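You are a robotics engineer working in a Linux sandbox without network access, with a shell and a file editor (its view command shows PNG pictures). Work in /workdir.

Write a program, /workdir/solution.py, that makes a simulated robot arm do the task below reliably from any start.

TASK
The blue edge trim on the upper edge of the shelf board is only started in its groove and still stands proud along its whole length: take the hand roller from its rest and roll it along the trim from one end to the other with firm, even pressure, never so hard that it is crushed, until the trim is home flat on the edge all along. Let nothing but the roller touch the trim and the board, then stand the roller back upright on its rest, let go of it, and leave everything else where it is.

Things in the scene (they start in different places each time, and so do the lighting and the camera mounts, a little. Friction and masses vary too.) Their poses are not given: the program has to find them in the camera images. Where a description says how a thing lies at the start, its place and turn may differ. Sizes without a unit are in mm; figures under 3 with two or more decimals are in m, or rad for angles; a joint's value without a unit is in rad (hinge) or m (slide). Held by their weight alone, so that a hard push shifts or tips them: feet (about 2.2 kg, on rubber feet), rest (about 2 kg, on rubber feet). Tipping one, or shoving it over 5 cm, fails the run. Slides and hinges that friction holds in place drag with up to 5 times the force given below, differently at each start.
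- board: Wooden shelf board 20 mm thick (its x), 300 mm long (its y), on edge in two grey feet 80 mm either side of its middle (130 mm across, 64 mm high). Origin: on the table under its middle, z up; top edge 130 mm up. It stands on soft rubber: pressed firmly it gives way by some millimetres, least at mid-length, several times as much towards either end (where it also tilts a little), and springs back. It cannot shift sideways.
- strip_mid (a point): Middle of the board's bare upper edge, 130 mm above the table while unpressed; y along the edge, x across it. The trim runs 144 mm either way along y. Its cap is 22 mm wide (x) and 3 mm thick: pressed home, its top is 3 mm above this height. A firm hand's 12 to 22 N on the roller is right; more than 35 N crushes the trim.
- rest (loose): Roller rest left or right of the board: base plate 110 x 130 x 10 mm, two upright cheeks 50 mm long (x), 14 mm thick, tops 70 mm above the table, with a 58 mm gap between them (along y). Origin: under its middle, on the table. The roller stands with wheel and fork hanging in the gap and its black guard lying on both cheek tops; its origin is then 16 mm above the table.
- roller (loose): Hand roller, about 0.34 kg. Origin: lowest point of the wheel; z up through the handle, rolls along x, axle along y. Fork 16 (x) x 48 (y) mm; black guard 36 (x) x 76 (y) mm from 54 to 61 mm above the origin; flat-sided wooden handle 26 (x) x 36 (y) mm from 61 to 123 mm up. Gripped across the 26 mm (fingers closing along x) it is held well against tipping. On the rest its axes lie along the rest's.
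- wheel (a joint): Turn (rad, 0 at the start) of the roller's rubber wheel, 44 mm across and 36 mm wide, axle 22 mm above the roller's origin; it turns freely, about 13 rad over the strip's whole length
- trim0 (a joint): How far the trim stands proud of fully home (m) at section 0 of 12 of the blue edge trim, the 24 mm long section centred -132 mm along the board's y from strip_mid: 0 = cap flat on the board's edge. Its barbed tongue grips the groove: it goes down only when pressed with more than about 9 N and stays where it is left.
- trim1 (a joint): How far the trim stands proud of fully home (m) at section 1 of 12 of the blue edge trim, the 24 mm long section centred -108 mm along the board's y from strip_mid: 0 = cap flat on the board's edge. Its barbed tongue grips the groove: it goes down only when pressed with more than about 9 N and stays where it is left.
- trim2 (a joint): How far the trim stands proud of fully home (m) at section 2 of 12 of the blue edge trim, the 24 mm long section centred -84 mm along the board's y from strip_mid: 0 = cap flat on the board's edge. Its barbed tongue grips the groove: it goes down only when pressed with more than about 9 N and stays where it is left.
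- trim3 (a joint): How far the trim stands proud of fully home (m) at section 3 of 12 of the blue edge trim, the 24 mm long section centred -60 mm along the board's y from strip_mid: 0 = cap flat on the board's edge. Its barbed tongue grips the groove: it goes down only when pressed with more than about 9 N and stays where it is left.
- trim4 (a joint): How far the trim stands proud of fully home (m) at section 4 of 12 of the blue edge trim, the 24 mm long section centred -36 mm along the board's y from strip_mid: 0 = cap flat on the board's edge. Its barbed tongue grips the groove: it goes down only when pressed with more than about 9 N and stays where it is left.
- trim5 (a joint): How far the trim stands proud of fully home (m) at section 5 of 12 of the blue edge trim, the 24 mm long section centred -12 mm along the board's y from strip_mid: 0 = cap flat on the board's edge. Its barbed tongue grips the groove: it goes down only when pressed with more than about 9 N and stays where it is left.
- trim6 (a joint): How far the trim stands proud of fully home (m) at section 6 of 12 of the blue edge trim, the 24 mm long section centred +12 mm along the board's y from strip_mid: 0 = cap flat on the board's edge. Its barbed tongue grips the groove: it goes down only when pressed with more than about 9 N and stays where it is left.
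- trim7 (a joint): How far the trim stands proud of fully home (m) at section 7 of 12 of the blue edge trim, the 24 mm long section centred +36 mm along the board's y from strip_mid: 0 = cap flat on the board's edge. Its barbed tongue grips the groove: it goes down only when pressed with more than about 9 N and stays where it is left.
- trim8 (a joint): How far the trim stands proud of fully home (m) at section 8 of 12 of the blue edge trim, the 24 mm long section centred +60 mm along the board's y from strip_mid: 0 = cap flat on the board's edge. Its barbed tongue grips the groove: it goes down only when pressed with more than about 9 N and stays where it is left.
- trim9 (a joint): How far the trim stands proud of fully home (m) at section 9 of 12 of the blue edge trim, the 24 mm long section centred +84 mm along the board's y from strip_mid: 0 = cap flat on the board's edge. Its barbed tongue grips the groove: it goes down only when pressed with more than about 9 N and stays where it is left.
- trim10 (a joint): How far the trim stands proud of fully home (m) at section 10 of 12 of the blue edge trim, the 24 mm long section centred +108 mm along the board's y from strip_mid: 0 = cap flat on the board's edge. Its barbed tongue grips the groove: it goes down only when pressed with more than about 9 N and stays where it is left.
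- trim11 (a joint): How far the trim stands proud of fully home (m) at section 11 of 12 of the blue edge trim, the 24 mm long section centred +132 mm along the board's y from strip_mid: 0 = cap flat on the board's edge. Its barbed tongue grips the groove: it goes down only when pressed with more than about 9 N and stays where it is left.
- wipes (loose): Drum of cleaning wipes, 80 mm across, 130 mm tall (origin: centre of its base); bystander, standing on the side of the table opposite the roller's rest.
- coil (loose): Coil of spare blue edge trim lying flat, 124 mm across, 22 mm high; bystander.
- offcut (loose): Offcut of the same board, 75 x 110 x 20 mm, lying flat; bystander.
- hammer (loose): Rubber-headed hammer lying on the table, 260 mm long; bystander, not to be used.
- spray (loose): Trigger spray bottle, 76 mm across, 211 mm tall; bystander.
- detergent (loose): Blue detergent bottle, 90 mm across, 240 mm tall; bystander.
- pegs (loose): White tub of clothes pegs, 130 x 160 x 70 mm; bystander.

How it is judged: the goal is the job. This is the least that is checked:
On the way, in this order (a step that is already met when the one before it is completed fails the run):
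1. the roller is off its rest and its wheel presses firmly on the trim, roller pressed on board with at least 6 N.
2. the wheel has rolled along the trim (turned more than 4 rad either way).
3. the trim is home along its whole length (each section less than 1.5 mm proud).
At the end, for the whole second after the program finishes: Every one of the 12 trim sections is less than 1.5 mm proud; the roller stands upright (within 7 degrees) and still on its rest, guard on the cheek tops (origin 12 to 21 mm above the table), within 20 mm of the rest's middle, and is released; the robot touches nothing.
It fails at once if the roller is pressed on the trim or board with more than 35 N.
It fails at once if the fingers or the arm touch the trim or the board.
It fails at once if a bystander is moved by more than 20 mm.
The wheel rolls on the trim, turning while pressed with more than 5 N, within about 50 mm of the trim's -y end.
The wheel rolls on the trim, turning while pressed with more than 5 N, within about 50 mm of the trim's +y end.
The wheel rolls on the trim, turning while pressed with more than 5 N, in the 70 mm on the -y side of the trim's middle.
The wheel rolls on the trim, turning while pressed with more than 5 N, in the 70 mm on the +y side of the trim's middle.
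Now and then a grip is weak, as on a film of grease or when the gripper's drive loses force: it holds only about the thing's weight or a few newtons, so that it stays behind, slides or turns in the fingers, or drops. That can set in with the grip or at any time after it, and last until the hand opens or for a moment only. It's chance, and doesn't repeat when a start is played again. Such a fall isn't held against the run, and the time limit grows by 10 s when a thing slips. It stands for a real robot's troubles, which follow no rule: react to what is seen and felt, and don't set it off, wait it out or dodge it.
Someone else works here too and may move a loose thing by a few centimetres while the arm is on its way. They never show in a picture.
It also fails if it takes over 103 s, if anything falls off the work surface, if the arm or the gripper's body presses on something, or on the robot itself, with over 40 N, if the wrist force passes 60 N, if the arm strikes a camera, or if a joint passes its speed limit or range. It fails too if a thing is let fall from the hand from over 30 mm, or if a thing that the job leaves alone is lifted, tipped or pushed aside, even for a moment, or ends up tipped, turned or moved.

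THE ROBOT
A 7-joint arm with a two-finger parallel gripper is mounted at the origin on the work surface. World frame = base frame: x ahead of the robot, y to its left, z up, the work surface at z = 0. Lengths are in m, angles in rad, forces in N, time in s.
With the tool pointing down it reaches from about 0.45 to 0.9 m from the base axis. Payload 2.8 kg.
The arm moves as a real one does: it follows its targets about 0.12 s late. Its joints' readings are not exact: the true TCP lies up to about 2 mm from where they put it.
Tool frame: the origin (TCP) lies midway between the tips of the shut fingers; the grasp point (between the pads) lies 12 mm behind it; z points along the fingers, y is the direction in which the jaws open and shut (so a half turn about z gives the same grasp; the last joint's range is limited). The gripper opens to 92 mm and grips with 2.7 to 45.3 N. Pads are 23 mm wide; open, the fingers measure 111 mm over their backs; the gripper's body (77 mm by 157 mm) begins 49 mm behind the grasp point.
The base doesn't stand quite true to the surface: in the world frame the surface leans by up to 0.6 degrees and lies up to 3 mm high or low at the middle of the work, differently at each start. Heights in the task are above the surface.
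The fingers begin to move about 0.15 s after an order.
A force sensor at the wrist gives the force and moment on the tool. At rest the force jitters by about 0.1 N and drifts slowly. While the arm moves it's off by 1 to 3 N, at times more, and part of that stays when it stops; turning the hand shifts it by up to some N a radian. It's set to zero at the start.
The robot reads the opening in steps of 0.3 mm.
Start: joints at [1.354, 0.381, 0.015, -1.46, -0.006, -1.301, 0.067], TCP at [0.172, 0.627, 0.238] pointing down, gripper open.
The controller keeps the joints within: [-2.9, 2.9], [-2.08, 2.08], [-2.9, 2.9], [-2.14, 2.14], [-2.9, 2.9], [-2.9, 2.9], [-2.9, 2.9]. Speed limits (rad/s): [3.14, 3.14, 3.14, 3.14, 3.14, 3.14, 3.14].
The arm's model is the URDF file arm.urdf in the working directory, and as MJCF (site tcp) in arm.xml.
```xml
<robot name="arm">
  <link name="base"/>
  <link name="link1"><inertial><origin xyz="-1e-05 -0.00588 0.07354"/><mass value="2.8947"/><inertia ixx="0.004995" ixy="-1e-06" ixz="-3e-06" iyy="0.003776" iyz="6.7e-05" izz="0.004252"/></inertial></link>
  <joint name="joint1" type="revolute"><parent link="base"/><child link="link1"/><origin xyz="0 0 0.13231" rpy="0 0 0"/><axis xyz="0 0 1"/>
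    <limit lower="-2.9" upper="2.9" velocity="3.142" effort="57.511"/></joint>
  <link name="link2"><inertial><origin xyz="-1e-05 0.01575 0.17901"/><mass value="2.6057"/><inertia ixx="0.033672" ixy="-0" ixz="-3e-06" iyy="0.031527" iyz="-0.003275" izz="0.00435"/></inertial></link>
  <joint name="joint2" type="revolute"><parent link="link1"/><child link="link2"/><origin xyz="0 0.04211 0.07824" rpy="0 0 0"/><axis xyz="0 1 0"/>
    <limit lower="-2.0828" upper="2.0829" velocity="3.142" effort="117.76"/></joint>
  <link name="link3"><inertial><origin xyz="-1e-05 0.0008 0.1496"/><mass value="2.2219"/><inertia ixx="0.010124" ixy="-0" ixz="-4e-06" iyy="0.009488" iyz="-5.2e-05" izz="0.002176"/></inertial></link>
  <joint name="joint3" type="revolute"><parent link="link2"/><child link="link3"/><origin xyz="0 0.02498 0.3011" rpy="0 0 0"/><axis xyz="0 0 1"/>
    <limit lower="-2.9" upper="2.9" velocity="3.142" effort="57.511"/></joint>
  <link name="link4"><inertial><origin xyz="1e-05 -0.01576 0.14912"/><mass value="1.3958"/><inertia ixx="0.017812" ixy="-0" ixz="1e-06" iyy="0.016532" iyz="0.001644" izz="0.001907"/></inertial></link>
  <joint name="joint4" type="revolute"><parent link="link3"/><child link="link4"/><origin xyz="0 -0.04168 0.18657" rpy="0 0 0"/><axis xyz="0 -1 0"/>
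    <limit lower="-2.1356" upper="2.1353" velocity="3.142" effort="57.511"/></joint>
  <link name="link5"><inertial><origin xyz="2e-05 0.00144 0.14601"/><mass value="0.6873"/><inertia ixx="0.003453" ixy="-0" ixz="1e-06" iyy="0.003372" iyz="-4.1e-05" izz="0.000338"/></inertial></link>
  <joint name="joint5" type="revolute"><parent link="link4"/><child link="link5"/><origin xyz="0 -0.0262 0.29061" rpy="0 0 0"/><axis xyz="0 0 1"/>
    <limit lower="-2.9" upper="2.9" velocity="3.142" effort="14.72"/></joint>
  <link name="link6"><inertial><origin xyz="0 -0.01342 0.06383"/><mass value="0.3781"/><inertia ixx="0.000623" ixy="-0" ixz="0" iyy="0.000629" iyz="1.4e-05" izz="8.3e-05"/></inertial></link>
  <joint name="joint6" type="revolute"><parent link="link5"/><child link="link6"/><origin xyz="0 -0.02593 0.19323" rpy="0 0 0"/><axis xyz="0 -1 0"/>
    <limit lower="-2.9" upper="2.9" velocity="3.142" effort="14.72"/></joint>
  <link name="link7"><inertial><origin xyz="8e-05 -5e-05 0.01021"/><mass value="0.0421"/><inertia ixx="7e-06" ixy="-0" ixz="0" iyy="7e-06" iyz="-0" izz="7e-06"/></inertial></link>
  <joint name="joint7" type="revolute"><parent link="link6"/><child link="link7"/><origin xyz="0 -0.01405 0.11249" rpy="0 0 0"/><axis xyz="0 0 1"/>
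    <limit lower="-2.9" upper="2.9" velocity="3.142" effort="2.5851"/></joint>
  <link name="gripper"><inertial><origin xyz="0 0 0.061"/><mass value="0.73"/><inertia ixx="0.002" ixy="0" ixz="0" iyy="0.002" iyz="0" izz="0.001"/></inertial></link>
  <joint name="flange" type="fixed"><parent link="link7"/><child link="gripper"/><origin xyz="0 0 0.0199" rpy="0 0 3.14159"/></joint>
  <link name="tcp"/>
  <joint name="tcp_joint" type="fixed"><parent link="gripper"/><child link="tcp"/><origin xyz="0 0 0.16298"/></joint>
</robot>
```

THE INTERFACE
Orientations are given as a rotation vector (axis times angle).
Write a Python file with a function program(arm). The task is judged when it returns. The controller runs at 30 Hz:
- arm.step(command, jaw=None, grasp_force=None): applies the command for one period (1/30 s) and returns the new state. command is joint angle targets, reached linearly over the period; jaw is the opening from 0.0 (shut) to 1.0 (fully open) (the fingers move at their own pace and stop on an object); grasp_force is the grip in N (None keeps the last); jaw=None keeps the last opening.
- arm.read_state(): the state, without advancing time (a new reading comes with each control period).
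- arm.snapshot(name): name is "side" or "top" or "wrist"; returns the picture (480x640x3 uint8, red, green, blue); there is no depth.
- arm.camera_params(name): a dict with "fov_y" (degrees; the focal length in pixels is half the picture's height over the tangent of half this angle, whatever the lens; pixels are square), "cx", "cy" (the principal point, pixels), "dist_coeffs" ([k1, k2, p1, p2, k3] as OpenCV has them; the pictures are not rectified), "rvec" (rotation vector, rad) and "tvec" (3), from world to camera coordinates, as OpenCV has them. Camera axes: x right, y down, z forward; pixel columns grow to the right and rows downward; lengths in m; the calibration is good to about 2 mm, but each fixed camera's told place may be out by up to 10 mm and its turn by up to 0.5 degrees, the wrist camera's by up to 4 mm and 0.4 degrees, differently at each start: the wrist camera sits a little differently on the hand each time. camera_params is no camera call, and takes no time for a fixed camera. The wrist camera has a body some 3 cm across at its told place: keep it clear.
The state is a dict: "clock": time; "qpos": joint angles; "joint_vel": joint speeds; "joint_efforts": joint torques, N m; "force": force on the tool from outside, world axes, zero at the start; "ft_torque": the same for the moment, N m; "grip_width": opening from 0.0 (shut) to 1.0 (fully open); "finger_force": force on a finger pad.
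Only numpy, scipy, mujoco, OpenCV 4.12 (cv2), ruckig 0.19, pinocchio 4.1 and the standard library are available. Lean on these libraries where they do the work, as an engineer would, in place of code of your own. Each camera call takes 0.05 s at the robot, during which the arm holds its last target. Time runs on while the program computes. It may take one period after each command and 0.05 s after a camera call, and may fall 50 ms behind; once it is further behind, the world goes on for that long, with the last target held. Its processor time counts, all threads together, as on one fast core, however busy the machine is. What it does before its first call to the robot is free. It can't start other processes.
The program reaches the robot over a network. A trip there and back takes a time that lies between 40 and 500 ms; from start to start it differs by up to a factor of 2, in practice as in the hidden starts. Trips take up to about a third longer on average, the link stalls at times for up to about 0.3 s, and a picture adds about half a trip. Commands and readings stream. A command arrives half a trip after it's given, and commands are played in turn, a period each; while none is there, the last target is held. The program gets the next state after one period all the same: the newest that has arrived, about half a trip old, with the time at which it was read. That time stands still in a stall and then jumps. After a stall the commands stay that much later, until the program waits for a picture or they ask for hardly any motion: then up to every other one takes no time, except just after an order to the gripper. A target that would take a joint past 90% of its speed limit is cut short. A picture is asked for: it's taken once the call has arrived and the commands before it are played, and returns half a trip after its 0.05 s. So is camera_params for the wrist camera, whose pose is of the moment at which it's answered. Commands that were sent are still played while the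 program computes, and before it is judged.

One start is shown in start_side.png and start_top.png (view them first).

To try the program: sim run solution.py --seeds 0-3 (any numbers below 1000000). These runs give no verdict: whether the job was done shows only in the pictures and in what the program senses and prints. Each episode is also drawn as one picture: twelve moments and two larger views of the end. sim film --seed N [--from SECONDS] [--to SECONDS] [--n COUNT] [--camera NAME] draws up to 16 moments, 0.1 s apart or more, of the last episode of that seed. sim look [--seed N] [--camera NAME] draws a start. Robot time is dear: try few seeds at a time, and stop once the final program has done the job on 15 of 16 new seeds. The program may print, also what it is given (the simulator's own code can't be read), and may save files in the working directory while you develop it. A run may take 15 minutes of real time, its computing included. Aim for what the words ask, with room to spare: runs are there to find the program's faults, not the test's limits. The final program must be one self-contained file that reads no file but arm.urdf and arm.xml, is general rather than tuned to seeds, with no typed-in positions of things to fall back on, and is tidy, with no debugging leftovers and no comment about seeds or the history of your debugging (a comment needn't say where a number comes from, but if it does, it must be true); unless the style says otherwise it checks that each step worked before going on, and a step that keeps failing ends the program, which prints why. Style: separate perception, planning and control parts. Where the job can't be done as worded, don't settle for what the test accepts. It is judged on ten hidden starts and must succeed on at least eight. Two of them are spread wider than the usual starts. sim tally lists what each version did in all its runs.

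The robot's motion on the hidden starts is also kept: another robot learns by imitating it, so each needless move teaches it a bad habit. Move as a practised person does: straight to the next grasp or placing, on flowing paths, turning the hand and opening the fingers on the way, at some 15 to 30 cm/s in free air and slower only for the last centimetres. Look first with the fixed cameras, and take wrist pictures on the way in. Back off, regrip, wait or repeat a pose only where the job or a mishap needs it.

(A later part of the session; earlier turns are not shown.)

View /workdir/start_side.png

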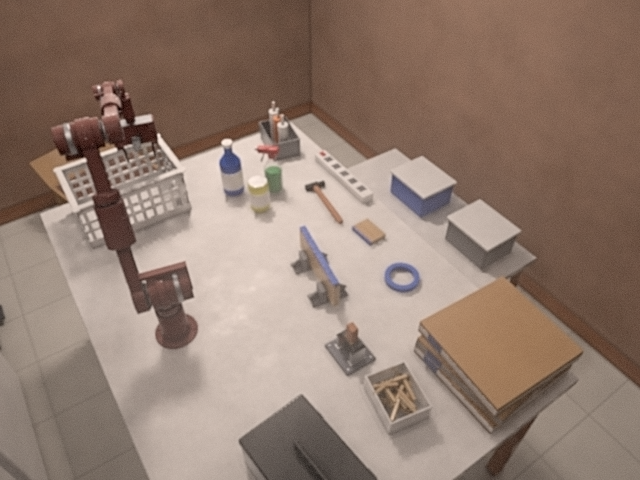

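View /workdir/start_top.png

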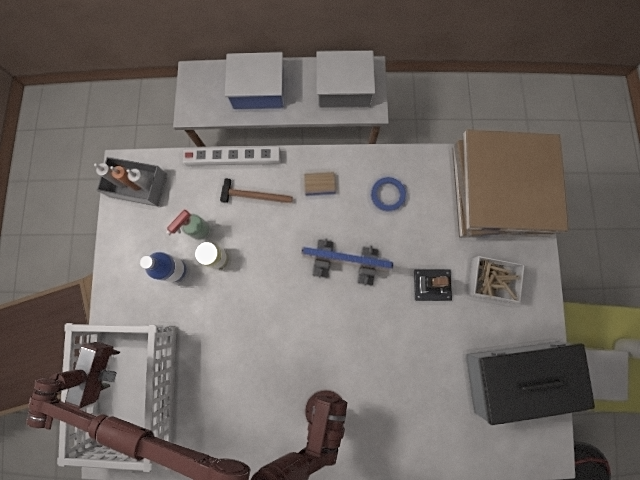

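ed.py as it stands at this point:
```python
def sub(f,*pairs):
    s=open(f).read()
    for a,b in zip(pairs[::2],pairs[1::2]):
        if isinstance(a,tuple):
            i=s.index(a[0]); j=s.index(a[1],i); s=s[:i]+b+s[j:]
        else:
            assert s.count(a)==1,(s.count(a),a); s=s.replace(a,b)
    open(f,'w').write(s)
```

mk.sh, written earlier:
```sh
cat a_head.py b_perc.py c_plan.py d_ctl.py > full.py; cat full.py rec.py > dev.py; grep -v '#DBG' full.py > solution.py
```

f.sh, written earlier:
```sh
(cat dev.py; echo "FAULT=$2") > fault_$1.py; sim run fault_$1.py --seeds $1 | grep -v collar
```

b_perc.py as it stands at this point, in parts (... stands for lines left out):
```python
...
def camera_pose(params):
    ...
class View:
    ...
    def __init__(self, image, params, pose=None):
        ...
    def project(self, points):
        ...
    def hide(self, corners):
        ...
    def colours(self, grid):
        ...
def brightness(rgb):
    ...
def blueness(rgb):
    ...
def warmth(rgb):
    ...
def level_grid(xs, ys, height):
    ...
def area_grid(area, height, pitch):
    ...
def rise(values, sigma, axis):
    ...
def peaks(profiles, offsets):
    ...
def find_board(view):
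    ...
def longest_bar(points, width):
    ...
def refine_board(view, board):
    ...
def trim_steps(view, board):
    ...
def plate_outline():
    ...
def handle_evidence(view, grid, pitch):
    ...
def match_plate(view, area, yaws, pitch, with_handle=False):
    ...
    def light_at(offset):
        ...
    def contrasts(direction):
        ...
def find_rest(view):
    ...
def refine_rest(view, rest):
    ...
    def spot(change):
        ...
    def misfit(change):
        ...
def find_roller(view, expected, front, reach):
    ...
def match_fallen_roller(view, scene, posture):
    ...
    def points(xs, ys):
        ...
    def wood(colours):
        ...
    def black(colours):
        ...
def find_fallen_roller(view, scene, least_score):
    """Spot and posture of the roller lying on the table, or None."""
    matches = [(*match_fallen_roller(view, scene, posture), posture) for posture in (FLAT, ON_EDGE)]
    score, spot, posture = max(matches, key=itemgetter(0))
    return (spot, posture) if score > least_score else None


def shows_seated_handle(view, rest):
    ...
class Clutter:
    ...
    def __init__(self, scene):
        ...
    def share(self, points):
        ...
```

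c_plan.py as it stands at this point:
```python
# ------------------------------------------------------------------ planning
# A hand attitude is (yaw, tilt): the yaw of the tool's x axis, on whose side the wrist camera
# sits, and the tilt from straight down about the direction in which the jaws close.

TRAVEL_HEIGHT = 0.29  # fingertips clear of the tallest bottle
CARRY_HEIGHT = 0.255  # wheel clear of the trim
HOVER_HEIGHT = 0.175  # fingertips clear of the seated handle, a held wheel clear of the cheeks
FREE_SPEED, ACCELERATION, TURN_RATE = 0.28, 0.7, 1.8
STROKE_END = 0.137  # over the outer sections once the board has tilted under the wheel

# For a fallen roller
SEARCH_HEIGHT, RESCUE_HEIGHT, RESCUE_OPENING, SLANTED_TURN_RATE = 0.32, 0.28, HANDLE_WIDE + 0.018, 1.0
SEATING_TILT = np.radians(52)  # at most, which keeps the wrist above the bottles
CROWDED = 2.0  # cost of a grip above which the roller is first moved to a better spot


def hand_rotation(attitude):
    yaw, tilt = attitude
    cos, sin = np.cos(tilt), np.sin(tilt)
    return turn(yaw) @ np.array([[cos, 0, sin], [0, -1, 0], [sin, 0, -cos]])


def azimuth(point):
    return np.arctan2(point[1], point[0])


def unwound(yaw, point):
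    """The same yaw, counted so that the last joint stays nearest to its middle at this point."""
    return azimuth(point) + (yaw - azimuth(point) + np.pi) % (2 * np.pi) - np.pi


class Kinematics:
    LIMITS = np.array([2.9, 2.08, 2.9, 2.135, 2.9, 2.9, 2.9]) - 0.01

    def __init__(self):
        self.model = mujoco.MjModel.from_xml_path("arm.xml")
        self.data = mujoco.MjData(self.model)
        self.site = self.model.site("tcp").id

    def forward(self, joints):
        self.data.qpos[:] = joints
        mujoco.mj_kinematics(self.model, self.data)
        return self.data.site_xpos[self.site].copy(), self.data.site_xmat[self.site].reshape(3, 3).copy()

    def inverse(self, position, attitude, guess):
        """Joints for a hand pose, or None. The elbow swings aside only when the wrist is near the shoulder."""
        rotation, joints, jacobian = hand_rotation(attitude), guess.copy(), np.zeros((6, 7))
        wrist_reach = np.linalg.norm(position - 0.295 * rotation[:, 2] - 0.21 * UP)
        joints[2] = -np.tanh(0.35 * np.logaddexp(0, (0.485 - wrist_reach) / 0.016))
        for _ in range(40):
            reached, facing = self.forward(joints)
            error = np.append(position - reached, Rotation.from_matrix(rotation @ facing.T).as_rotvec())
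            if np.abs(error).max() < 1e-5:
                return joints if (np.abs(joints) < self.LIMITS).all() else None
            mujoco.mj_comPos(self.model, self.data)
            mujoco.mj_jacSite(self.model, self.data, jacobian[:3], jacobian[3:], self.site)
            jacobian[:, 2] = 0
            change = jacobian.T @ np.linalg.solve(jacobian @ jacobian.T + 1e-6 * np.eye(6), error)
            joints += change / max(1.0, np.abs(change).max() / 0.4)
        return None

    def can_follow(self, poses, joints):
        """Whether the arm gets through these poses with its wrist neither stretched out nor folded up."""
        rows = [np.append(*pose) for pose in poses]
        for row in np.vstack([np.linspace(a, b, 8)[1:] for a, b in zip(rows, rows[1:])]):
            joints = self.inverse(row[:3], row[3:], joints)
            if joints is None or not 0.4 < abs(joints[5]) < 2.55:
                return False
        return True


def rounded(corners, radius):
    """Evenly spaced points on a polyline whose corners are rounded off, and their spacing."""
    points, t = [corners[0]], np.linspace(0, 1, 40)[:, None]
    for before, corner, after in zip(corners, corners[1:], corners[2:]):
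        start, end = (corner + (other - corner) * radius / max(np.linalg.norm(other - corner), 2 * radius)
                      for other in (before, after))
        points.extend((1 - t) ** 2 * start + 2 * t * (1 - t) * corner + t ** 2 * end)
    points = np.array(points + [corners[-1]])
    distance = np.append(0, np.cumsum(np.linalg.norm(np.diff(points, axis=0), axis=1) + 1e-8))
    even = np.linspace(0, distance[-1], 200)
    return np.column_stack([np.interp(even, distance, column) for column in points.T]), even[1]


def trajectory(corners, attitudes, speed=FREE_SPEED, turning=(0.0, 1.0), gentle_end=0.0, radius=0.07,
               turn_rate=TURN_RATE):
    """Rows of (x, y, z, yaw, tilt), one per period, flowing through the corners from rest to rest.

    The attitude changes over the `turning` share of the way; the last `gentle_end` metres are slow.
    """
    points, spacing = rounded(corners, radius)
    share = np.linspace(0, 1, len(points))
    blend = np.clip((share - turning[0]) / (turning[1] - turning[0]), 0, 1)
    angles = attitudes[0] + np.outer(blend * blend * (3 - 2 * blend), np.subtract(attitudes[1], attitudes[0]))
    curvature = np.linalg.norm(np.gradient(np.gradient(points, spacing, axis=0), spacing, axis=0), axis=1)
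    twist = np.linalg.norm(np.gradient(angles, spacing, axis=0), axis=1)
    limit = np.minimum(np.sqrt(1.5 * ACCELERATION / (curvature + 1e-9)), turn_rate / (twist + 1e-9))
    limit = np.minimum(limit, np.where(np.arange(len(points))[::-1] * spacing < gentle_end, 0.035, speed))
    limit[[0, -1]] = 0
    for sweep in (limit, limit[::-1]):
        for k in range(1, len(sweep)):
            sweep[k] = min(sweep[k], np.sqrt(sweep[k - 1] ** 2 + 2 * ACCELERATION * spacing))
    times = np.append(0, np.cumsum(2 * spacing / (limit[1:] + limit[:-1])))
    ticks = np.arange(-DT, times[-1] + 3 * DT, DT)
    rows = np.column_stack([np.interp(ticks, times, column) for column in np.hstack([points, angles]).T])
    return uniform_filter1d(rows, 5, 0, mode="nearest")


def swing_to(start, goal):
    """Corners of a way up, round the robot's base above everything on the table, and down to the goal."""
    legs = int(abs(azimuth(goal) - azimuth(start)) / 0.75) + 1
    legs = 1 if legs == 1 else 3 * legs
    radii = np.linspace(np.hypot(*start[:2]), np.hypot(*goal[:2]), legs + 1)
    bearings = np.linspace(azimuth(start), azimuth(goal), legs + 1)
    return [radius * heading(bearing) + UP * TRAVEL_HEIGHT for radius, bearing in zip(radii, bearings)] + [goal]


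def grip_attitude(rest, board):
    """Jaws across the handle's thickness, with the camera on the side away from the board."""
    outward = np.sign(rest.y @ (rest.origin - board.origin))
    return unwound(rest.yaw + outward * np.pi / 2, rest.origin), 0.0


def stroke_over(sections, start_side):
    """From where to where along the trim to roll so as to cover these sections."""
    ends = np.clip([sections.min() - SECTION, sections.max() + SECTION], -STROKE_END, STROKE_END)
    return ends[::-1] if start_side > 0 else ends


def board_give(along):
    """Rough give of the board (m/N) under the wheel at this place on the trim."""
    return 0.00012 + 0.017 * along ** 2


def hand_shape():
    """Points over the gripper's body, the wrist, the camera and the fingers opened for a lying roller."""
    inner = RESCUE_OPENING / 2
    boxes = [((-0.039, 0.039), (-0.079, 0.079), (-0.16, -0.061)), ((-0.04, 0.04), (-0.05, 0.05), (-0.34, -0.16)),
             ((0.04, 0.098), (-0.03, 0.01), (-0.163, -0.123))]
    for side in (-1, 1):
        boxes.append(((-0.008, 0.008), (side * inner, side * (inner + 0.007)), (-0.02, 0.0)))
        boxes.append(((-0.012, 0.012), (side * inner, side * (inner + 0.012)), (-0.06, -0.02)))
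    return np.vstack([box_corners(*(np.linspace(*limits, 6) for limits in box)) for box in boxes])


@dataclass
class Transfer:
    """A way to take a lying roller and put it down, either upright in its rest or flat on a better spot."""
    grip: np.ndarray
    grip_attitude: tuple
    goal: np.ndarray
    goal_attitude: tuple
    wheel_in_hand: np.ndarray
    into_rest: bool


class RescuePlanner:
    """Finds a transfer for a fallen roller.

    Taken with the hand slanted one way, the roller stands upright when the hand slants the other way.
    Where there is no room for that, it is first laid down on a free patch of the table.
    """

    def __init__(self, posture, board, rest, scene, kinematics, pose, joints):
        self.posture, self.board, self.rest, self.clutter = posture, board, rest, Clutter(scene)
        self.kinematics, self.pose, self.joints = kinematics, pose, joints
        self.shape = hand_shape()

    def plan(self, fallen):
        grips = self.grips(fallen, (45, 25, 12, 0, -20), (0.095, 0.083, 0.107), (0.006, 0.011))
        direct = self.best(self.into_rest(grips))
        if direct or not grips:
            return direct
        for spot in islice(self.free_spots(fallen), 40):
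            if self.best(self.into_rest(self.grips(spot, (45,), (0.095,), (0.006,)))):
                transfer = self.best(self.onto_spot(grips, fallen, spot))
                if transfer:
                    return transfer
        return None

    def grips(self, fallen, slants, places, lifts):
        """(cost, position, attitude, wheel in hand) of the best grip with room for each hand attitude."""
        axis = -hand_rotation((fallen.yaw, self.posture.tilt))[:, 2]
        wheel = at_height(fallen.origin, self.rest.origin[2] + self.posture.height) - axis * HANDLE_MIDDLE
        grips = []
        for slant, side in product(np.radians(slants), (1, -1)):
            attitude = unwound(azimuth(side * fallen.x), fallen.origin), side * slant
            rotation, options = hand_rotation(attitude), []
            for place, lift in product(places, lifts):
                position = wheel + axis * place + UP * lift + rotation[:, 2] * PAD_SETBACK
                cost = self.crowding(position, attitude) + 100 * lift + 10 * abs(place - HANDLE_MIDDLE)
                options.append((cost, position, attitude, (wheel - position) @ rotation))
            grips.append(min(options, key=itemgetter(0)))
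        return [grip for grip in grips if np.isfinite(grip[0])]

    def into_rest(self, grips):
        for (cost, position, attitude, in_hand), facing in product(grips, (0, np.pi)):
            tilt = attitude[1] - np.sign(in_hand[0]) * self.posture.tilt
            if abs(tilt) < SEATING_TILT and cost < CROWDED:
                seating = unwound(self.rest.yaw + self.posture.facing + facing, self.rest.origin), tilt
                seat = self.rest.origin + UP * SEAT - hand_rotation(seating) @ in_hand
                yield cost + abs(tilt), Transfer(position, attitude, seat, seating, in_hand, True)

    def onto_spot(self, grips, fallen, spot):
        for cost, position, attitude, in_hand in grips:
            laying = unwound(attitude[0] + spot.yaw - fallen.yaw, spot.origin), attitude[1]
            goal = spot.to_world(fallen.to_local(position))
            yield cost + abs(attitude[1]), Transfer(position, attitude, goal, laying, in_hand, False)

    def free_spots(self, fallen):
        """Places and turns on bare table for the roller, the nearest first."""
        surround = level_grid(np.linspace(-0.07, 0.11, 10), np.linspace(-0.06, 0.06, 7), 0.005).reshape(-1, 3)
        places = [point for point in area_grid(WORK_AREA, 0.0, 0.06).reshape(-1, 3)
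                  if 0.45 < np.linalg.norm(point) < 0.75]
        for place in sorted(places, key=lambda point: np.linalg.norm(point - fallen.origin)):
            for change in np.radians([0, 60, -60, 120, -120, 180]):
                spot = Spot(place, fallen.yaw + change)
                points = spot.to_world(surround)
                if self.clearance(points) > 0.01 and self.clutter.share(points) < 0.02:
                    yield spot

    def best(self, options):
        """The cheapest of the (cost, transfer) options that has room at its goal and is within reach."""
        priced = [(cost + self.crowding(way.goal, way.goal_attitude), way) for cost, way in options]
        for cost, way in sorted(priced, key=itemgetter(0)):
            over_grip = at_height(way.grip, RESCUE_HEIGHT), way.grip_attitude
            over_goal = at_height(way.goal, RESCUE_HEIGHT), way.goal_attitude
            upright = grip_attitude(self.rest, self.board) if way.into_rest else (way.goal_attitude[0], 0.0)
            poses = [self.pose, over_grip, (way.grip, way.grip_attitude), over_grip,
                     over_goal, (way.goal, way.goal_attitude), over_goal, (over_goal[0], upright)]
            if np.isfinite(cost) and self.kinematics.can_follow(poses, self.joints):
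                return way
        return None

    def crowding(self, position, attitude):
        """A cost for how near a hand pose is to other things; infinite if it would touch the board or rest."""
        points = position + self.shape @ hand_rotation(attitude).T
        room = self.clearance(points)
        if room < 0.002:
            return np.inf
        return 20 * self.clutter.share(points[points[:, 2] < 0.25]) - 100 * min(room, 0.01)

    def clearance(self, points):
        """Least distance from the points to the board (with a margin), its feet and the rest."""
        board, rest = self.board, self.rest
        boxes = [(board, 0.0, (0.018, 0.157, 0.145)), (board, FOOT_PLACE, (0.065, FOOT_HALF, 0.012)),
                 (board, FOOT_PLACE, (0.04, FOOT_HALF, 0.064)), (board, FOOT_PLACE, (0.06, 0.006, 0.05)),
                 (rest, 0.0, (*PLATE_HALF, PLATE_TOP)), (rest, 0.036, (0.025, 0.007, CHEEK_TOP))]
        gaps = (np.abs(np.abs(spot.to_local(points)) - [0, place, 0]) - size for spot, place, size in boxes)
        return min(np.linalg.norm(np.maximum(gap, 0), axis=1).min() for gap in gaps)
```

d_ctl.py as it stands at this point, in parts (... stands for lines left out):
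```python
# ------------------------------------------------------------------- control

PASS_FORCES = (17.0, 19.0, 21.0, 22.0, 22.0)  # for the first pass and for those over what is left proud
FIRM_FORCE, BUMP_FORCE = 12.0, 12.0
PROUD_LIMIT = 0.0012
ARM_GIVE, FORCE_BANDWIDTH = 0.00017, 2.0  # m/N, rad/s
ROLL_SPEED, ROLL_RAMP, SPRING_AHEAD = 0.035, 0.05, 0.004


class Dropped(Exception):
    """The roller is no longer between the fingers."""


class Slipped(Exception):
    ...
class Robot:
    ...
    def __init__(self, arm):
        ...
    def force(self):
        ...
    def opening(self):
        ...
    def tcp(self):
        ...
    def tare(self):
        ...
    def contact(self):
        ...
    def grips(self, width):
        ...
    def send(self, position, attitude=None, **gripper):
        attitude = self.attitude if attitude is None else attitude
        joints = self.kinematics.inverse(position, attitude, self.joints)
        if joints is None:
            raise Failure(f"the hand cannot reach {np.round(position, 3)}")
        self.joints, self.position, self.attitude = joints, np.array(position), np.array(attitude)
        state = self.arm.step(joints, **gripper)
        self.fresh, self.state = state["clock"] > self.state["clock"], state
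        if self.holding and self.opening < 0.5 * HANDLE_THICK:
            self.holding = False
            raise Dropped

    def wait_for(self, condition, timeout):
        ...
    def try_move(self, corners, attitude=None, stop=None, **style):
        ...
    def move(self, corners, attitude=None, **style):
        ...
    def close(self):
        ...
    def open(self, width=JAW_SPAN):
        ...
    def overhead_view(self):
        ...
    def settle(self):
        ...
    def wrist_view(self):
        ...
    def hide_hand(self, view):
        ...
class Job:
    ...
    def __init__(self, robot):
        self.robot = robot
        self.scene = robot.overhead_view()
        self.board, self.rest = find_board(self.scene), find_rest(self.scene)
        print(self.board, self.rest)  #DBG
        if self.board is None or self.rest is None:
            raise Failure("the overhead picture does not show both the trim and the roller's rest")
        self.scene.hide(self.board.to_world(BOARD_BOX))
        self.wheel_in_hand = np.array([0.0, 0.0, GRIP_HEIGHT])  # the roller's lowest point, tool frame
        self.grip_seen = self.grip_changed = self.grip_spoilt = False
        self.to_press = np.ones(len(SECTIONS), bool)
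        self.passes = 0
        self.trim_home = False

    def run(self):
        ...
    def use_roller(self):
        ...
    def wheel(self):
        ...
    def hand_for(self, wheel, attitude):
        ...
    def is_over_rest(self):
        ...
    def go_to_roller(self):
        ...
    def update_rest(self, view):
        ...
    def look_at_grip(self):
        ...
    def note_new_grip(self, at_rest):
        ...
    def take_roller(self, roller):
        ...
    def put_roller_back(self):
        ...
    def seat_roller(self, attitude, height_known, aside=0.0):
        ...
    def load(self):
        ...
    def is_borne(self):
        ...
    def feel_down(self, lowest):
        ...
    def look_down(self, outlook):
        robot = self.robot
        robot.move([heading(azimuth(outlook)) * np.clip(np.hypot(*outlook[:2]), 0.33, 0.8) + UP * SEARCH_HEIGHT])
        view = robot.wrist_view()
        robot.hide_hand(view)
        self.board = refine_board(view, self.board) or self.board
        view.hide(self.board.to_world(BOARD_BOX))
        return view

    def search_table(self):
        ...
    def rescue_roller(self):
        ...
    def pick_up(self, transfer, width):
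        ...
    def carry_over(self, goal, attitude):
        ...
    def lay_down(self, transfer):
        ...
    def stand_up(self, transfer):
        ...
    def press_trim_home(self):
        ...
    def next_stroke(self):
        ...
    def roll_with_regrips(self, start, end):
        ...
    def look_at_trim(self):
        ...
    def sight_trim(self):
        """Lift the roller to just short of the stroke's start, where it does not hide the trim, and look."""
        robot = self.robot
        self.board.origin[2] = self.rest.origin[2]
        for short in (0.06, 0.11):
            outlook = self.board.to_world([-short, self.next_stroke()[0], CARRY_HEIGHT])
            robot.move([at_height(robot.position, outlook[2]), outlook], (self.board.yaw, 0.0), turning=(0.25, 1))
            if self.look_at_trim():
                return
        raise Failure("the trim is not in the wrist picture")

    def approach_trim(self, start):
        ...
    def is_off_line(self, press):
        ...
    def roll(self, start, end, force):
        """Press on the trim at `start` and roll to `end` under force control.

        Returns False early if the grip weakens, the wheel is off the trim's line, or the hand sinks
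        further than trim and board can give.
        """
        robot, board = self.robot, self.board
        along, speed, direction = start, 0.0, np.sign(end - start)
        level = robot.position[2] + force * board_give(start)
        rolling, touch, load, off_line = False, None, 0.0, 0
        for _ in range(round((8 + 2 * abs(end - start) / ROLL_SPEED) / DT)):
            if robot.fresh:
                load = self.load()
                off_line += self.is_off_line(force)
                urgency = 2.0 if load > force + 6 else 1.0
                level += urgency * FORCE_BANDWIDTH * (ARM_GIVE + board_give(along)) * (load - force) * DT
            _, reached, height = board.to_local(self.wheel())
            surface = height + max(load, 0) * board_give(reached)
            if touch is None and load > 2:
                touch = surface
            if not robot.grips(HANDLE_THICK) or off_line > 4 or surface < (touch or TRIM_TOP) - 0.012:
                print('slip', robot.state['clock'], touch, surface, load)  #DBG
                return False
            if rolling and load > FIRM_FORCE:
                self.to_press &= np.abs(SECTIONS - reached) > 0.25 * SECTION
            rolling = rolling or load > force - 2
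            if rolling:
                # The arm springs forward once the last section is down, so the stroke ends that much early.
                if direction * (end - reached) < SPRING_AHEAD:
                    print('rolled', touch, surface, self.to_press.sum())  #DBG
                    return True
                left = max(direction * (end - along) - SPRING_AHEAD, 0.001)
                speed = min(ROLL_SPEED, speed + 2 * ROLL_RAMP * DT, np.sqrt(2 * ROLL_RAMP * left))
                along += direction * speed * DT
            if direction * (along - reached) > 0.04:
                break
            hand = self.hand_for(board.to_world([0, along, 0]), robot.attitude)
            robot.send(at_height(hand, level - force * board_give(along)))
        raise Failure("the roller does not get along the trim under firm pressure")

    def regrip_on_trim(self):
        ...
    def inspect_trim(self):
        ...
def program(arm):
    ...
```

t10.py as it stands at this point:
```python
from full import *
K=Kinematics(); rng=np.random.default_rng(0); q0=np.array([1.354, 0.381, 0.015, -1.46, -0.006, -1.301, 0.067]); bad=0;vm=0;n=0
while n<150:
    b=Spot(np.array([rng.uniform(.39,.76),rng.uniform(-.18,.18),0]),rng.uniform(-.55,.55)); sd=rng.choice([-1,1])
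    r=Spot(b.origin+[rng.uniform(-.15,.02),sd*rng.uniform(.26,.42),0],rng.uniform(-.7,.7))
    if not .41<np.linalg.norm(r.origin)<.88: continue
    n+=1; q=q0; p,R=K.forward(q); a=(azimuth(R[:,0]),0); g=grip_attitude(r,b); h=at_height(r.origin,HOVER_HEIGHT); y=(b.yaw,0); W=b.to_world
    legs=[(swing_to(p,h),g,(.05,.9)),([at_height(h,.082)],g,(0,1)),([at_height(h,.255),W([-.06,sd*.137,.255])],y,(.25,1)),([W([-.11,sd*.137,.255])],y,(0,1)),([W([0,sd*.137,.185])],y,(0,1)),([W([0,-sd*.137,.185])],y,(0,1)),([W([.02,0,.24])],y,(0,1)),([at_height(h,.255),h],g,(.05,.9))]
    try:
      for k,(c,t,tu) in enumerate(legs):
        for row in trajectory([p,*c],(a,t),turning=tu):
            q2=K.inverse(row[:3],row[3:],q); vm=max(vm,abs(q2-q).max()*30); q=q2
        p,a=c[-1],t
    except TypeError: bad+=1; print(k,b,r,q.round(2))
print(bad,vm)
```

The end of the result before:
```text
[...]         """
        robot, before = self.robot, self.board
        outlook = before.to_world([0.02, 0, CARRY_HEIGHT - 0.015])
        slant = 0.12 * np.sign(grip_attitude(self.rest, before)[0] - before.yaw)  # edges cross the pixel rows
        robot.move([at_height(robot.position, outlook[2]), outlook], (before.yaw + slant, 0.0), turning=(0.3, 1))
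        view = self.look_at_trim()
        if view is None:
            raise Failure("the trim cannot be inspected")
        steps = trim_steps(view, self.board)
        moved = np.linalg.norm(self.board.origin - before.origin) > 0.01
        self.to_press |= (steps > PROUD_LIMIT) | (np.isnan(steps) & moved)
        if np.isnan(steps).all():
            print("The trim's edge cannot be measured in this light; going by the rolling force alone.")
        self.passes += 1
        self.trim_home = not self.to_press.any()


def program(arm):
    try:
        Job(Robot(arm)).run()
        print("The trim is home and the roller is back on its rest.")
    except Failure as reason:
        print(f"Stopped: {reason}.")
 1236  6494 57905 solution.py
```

```bash
cd /workdir; python3 show.py 33195 36 53; python3 -c "
import cv2
cv2.imwrite('m.png',cv2.imread('m.png')[480:960])"
```

View /workdir/m.png

View /workdir/p.png

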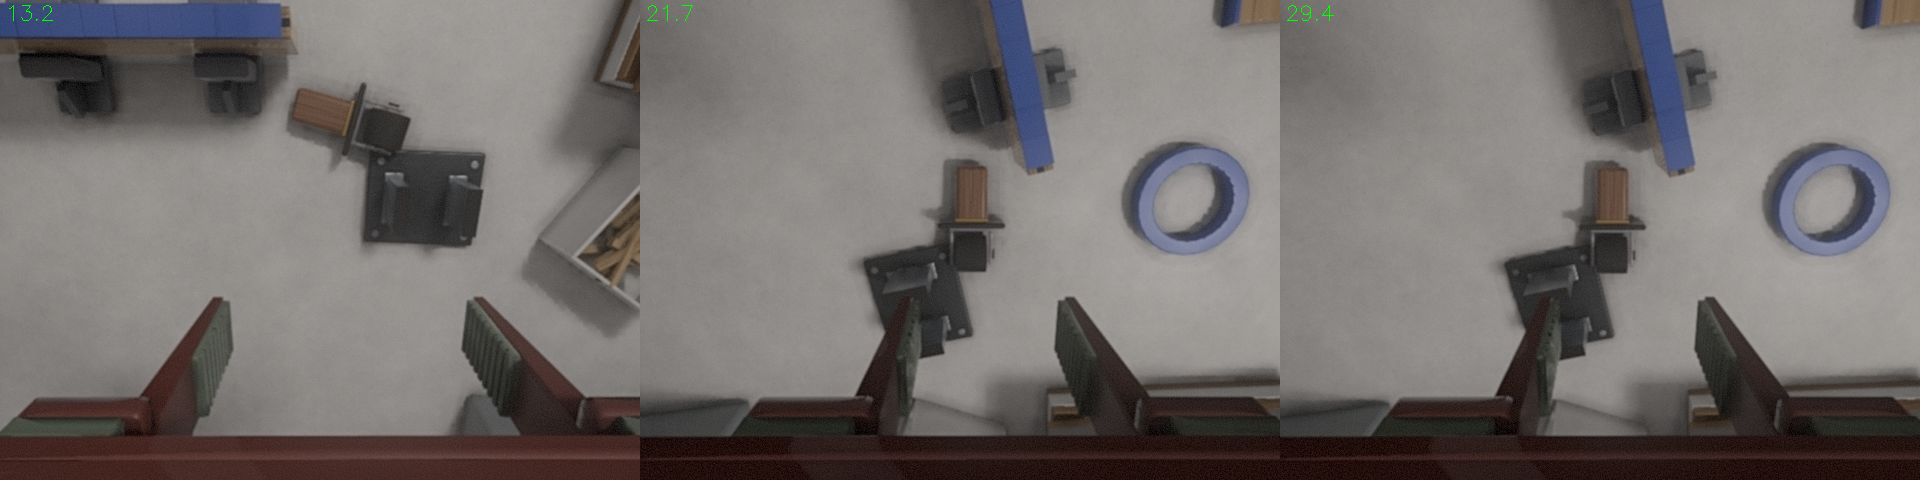

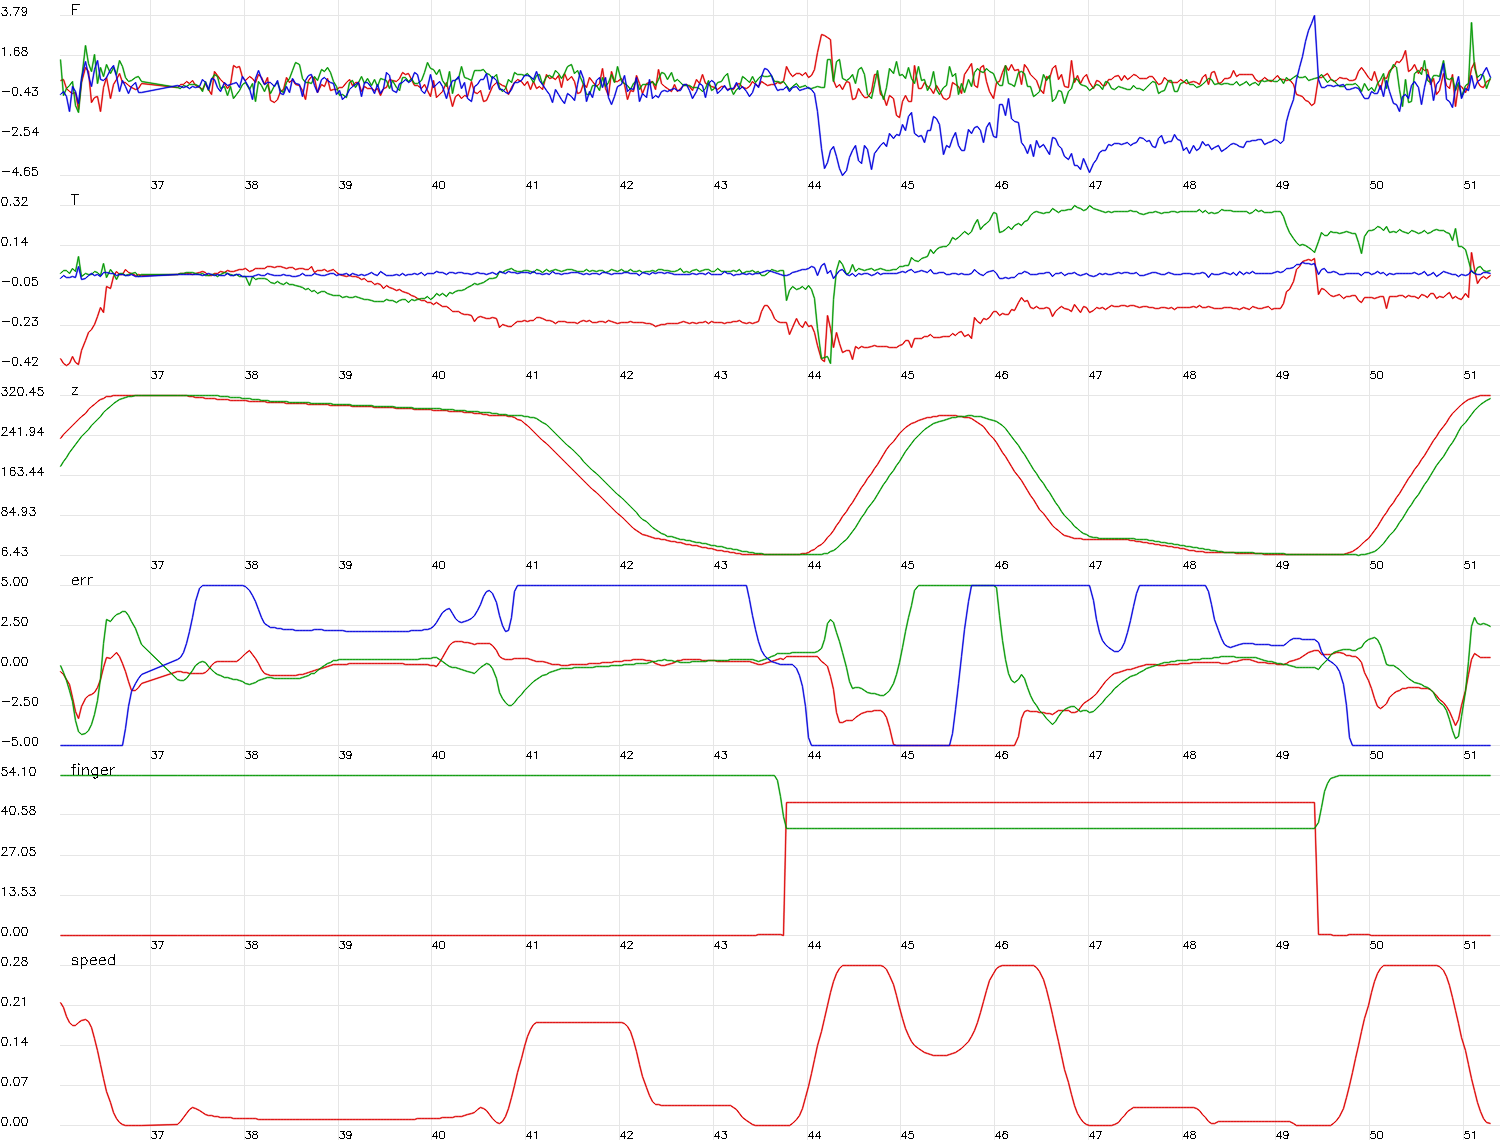

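```bash
cd /workdir; python3 - <<'E'
from ed import sub
sub('b_perc.py',("    matches = [(*match","    return (spot, posture)"),'''    flat, on_edge = ((*match_fallen_roller(view, scene, posture), posture) for posture in (FLAT, ON_EDGE))
    # The narrow outline also fits a roller that lies flat fairly well, but not the other way round.
    score, spot, posture = on_edge if on_edge[0] > flat[0] + 0.08 else flat
''')
sub('c_plan.py',"class Kinematics",'''def within_reach(point):
    """The nearest point that the hand, pointing down, can look from at carrying height or above."""
    return heading(azimuth(point)) * np.clip(np.hypot(*point[:2]), 0.35, 0.85) + UP * point[2]


class Kinematics''',"-np.tanh(0.35 *","-1.1 * np.tanh(0.33 *")
sub('d_ctl.py',"heading(azimuth(outlook)) * np.clip(np.hypot(*outlook[:2]), 0.33, 0.8) + UP * SEARCH_HEIGHT","within_reach(at_height(outlook, SEARCH_HEIGHT))",
"""        for short in (0.06, 0.11):
            outlook = self.board.to_world([-short, self.next_stroke()[0], CARRY_HEIGHT])
""","""        for short, along in ((0.06, self.next_stroke()[0]), (0.03, 0.0)):
            outlook = within_reach(self.board.to_world([-short, along, CARRY_HEIGHT]))
""",
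'''"""Lift the roller to just short of the stroke's start, where it does not hide the trim, and look."""''',
'''"""Look from just short of the stroke's start or, if the roller hides the trim's end, from mid-length."""''',
"""        self.joints, self.position, self.attitude = joints, np.array(position), np.array(attitude)
        state = self.arm.step(joints, **gripper)
""","""        periods = 1 + int(np.abs(joints - self.joints).max() / (JOINT_SPEED * DT))
        for target in np.linspace(self.joints, joints, periods + 1)[1:]:
            state = self.arm.step(target, **gripper)
        self.joints, self.position, self.attitude = joints, np.array(position), np.array(attitude)
""","PROUD_LIMIT = 0.0012\n","PROUD_LIMIT = 0.0012\nJOINT_SPEED = 2.5\n",
"rolling, touch, load, off_line = False, None, 0.0, 0","rolling, touch, load, off_line, reached = False, None, 0.0, 0, start",
"            _, reached, height = board","            previous = reached\n            _, reached, height = board",
"self.to_press &= np.abs(SECTIONS - reached) > 0.25 * SECTION","self.to_press &= np.abs(SECTIONS - np.clip(SECTIONS, *sorted((previous, reached)))) > 0.25 * SECTION",
"        self.grip_seen = self.grip_changed = self.grip_spoilt = False\n","""        self.grip_seen = False  # measured in a picture since the fingers closed
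        self.grip_changed = False  # no longer as it was taken at the rest
        self.grip_spoilt = False  # too shallow or crooked to roll with
""")
E
sh mk.sh; sed -i 's/W(\[-.06,sd\*.137,.255\])/within_reach(W([-.06,sd*.137,.255]))/; s/W(\[-.11,sd\*.137,.255\])/within_reach(W([-.03,0,.255]))/' t10.py; python3 t10.py; (sh f.sh 14 "('drop',1.8,.3)"; sh f.sh 18 "('drop',1.1,.3)" ) | grep -v 'Spot('
```

```text
5 Spot(origin=array([0.40049519, 0.07891912, 0.        ]), yaw=-0.5324090975240708) Spot(origin=array([0.37934686, 0.42096051, 0.        ]), yaw=0.6007459091158085) [ 1.04 -0.17 -0.8  -2.12 -0.13 -1.14  0.83]
4 Spot(origin=array([ 0.39181278, -0.06374851,  0.        ]), yaw=0.5398191900653442) Spot(origin=array([0.38303081, 0.22394967, 0.        ]), yaw=0.1209296967177288) [ 1.07 -0.26 -0.73 -2.12 -0.18 -1.22 -0.13]
2 3.422762356630853
seed 14: ran (64.38 s, 0.69 s of it while the program computed)
  peaks (forces smoothed over 0.04 s; joint_speed as a share of its limit): {'wrist_N': 17.9, 'joint_speed': 0.52}
  printed:
    FAULT ('drop', 1.8, 0.3) 9.5667
    9.95 in hand [ 0.0025 -0.0002  0.072 ] [-0.0007  0.0003  0.0807] [ 0.0025 -0.0002  0.072 ]
    The roller has left the fingers.
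    fallen 0.036 0.92346126 [ 0.49828546 -0.20684437  0.024     ] 4.642575810304916
    fallen 0.026 0.8985028 [ 0.50428546 -0.20384437  0.056     ] 4.537856055185256
    fallen 0.036 0.90389884 [ 0.4986646 -0.206916   0.024    ] 4.642575810304916
    fallen 0.026 0.90483105 [ 0.4976646 -0.207916   0.056    ] 4.537856055185256
    13.1583 Transfer(grip=array([ 0.49832548, -0.21176567,  0.00762819]), grip_attitude=(np.float64(-1.64060949687467), np.float64(-0.3490658503988659)), goal=array([ 0.6156305 , -0.26213115,  0.00762819]), goal_attitude=(np.float64(-2.6878070480712672), np.float64(-0.3490658503988659)), wheel_in_hand=array([ 7.72756672e-02,  1.59304007e-17, -4.14391600e-02]), into_rest=False)
    fallen 0.036 0.8668199 [ 0.62070386 -0.26052027  0.024     ] 3.612831551628262
    fallen 0.026 0.8528922 [ 0.61370386 -0.26352027  0.056     ] 3.4732052114687155
    26.5667 Transfer(grip=array([ 0.60515487, -0.26844288,  0.01041922]), grip_attitude=(np.float64(-2.670353755551324), np.float64(0.7853981633974483)), goal=array([ 0.43271055, -0.33819636,  0.08688371]), goal_attitude=(np.float64(-2.975677336297123), np.float64(-0.8726646259971649)), wheel_in_hand=array([ 5.93390481e-02, -2.79852396e-17,  4.55940123e-02]), into_rest=True)
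    seat err 0.006912377841530648 [-1.15061501e+00  1.22241866e+00  4.97585159e-04]
    44.4 in hand [-0.0008  0.0005  0.072 ] [-0.0008  0.0005  0.072 ] [-0.0008  0.0005  0.072 ]
    rolled 0.13791035944168853 0.13157393144493443 0
    57.475 in hand [-0.0008  0.0005  0.072 ] [-0.0008  0.0005  0.072 ] [-0.0008  0.0005  0.072 ]
    steps [0.4 0.  0.3 nan nan nan nan nan nan 0.  0.3 0.5]
    59.8583 in hand [-0.001   0.0003  0.072 ] [0.0001 0.0001 0.0693] [-0.001   0.0003  0.072 ]
    seat err 0.00017591208408866688 [ 0.09465134  0.60418913 -0.30251115]
    The trim is home and the roller is back on its rest.
    LOG d/r_33195.pkl
seed 14 drawn, picture: /workdir/pics/film_36_14.png
1 run
seed 18: ran (51.82 s, 1.43 s of it while the program computed)
  peaks (forces smoothed over 0.04 s; joint_speed as a share of its limit): {'wrist_N': 17.98, 'joint_speed': 0.54}; upsets: ['feet was moved 35 mm at 16.3 s']
  printed:
    FAULT ('drop', 1.1, 0.3) 9.65
    The roller has left the fingers.
    fallen 0.036 0.55384445 [ 0.40683303 -0.03525743  0.024     ] 5.166174585903215
    fallen 0.026 0.7555284 [ 0.41783303 -0.02725743  0.056     ] 5.270894341022875
    fallen 0.036 0.5806229 [ 0.42330584 -0.02710385  0.024     ] 6.1086523819801535
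    fallen 0.026 0.79157174 [ 0.41730584 -0.03210385  0.056     ] 5.340707511102648
    13.675 Transfer(grip=array([ 0.41564883, -0.02982317,  0.04207856]), grip_attitude=(np.float64(-0.9424777960769384), np.float64(0.0)), goal=array([0.44114662, 0.16257536, 0.04207856]), goal_attitude=(np.float64(-1.9896753472735356), np.float64(0.0)), wheel_in_hand=array([8.92707990e-02, 1.75432307e-17, 2.64919136e-02]), into_rest=False)
    fallen 0.036 0.5937761 [0.43717524 0.1727686  0.024     ] 4.031710572106902
    fallen 0.026 0.78031087 [0.71117524 0.1427686  0.056     ] 4.799655442984406
    fallen 0.036 0.5987355 [0.44851484 0.33682599 0.024     ] 4.153883619746504
    fallen 0.026 0.7196372 [0.46851484 0.33182599 0.056     ] 4.258603374866164
    fallen 0.036 0.58096784 [0.45873181 0.18170046 0.024     ] 4.153883619746504
    fallen 0.026 0.78339016 [0.71073181 0.13470046 0.056     ] 4.799655442984406
    fallen 0.036 0.606602 [0.4496125  0.33969998 0.024     ] 1.012290966156711
    fallen 0.026 0.7297167 [0.4686125  0.33269998 0.056     ] 4.153883619746504
    fallen 0.036 0.80723274 [0.44417045 0.1701857  0.024     ] 3.9793506945470716
    fallen 0.026 0.74421984 [0.45517045 0.1521857  0.056     ] 4.118977034706617
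    fallen 0.036 0.60362 [0.43544268 0.16674669 0.024     ] 4.031710572106902
    fallen 0.026 0.8226442 [0.43944268 0.15974669 0.056     ] 4.153883619746504
    36.3583 Transfer(grip=array([0.43644005, 0.15494148, 0.04559328]), grip_attitude=(np.float64(1.0122909661567112), np.float64(-0.7853981633974483)), goal=array([ 0.53443329, -0.31187296,  0.10122893]), goal_attitude=(np.float64(1.6247807800795009), np.float64(0.43633231299858233)), wheel_in_hand=array([-3.59060942e-02,  3.04071138e-17,  7.83418805e-02]), into_rest=True)
    seat err 0.04379434713683883 [-1.53350995  6.35889625 14.28013849]
    seat err 0.040489685037039674 [-1.21755756  5.91704286 10.29444283]
    Stopped: the hand met something unexpected at [ 0.536 -0.302  0.14 ].
    LOG d/r_612707.pkl
seed 18 drawn, picture: /workdir/pics/film_37_18.png
1 run
```

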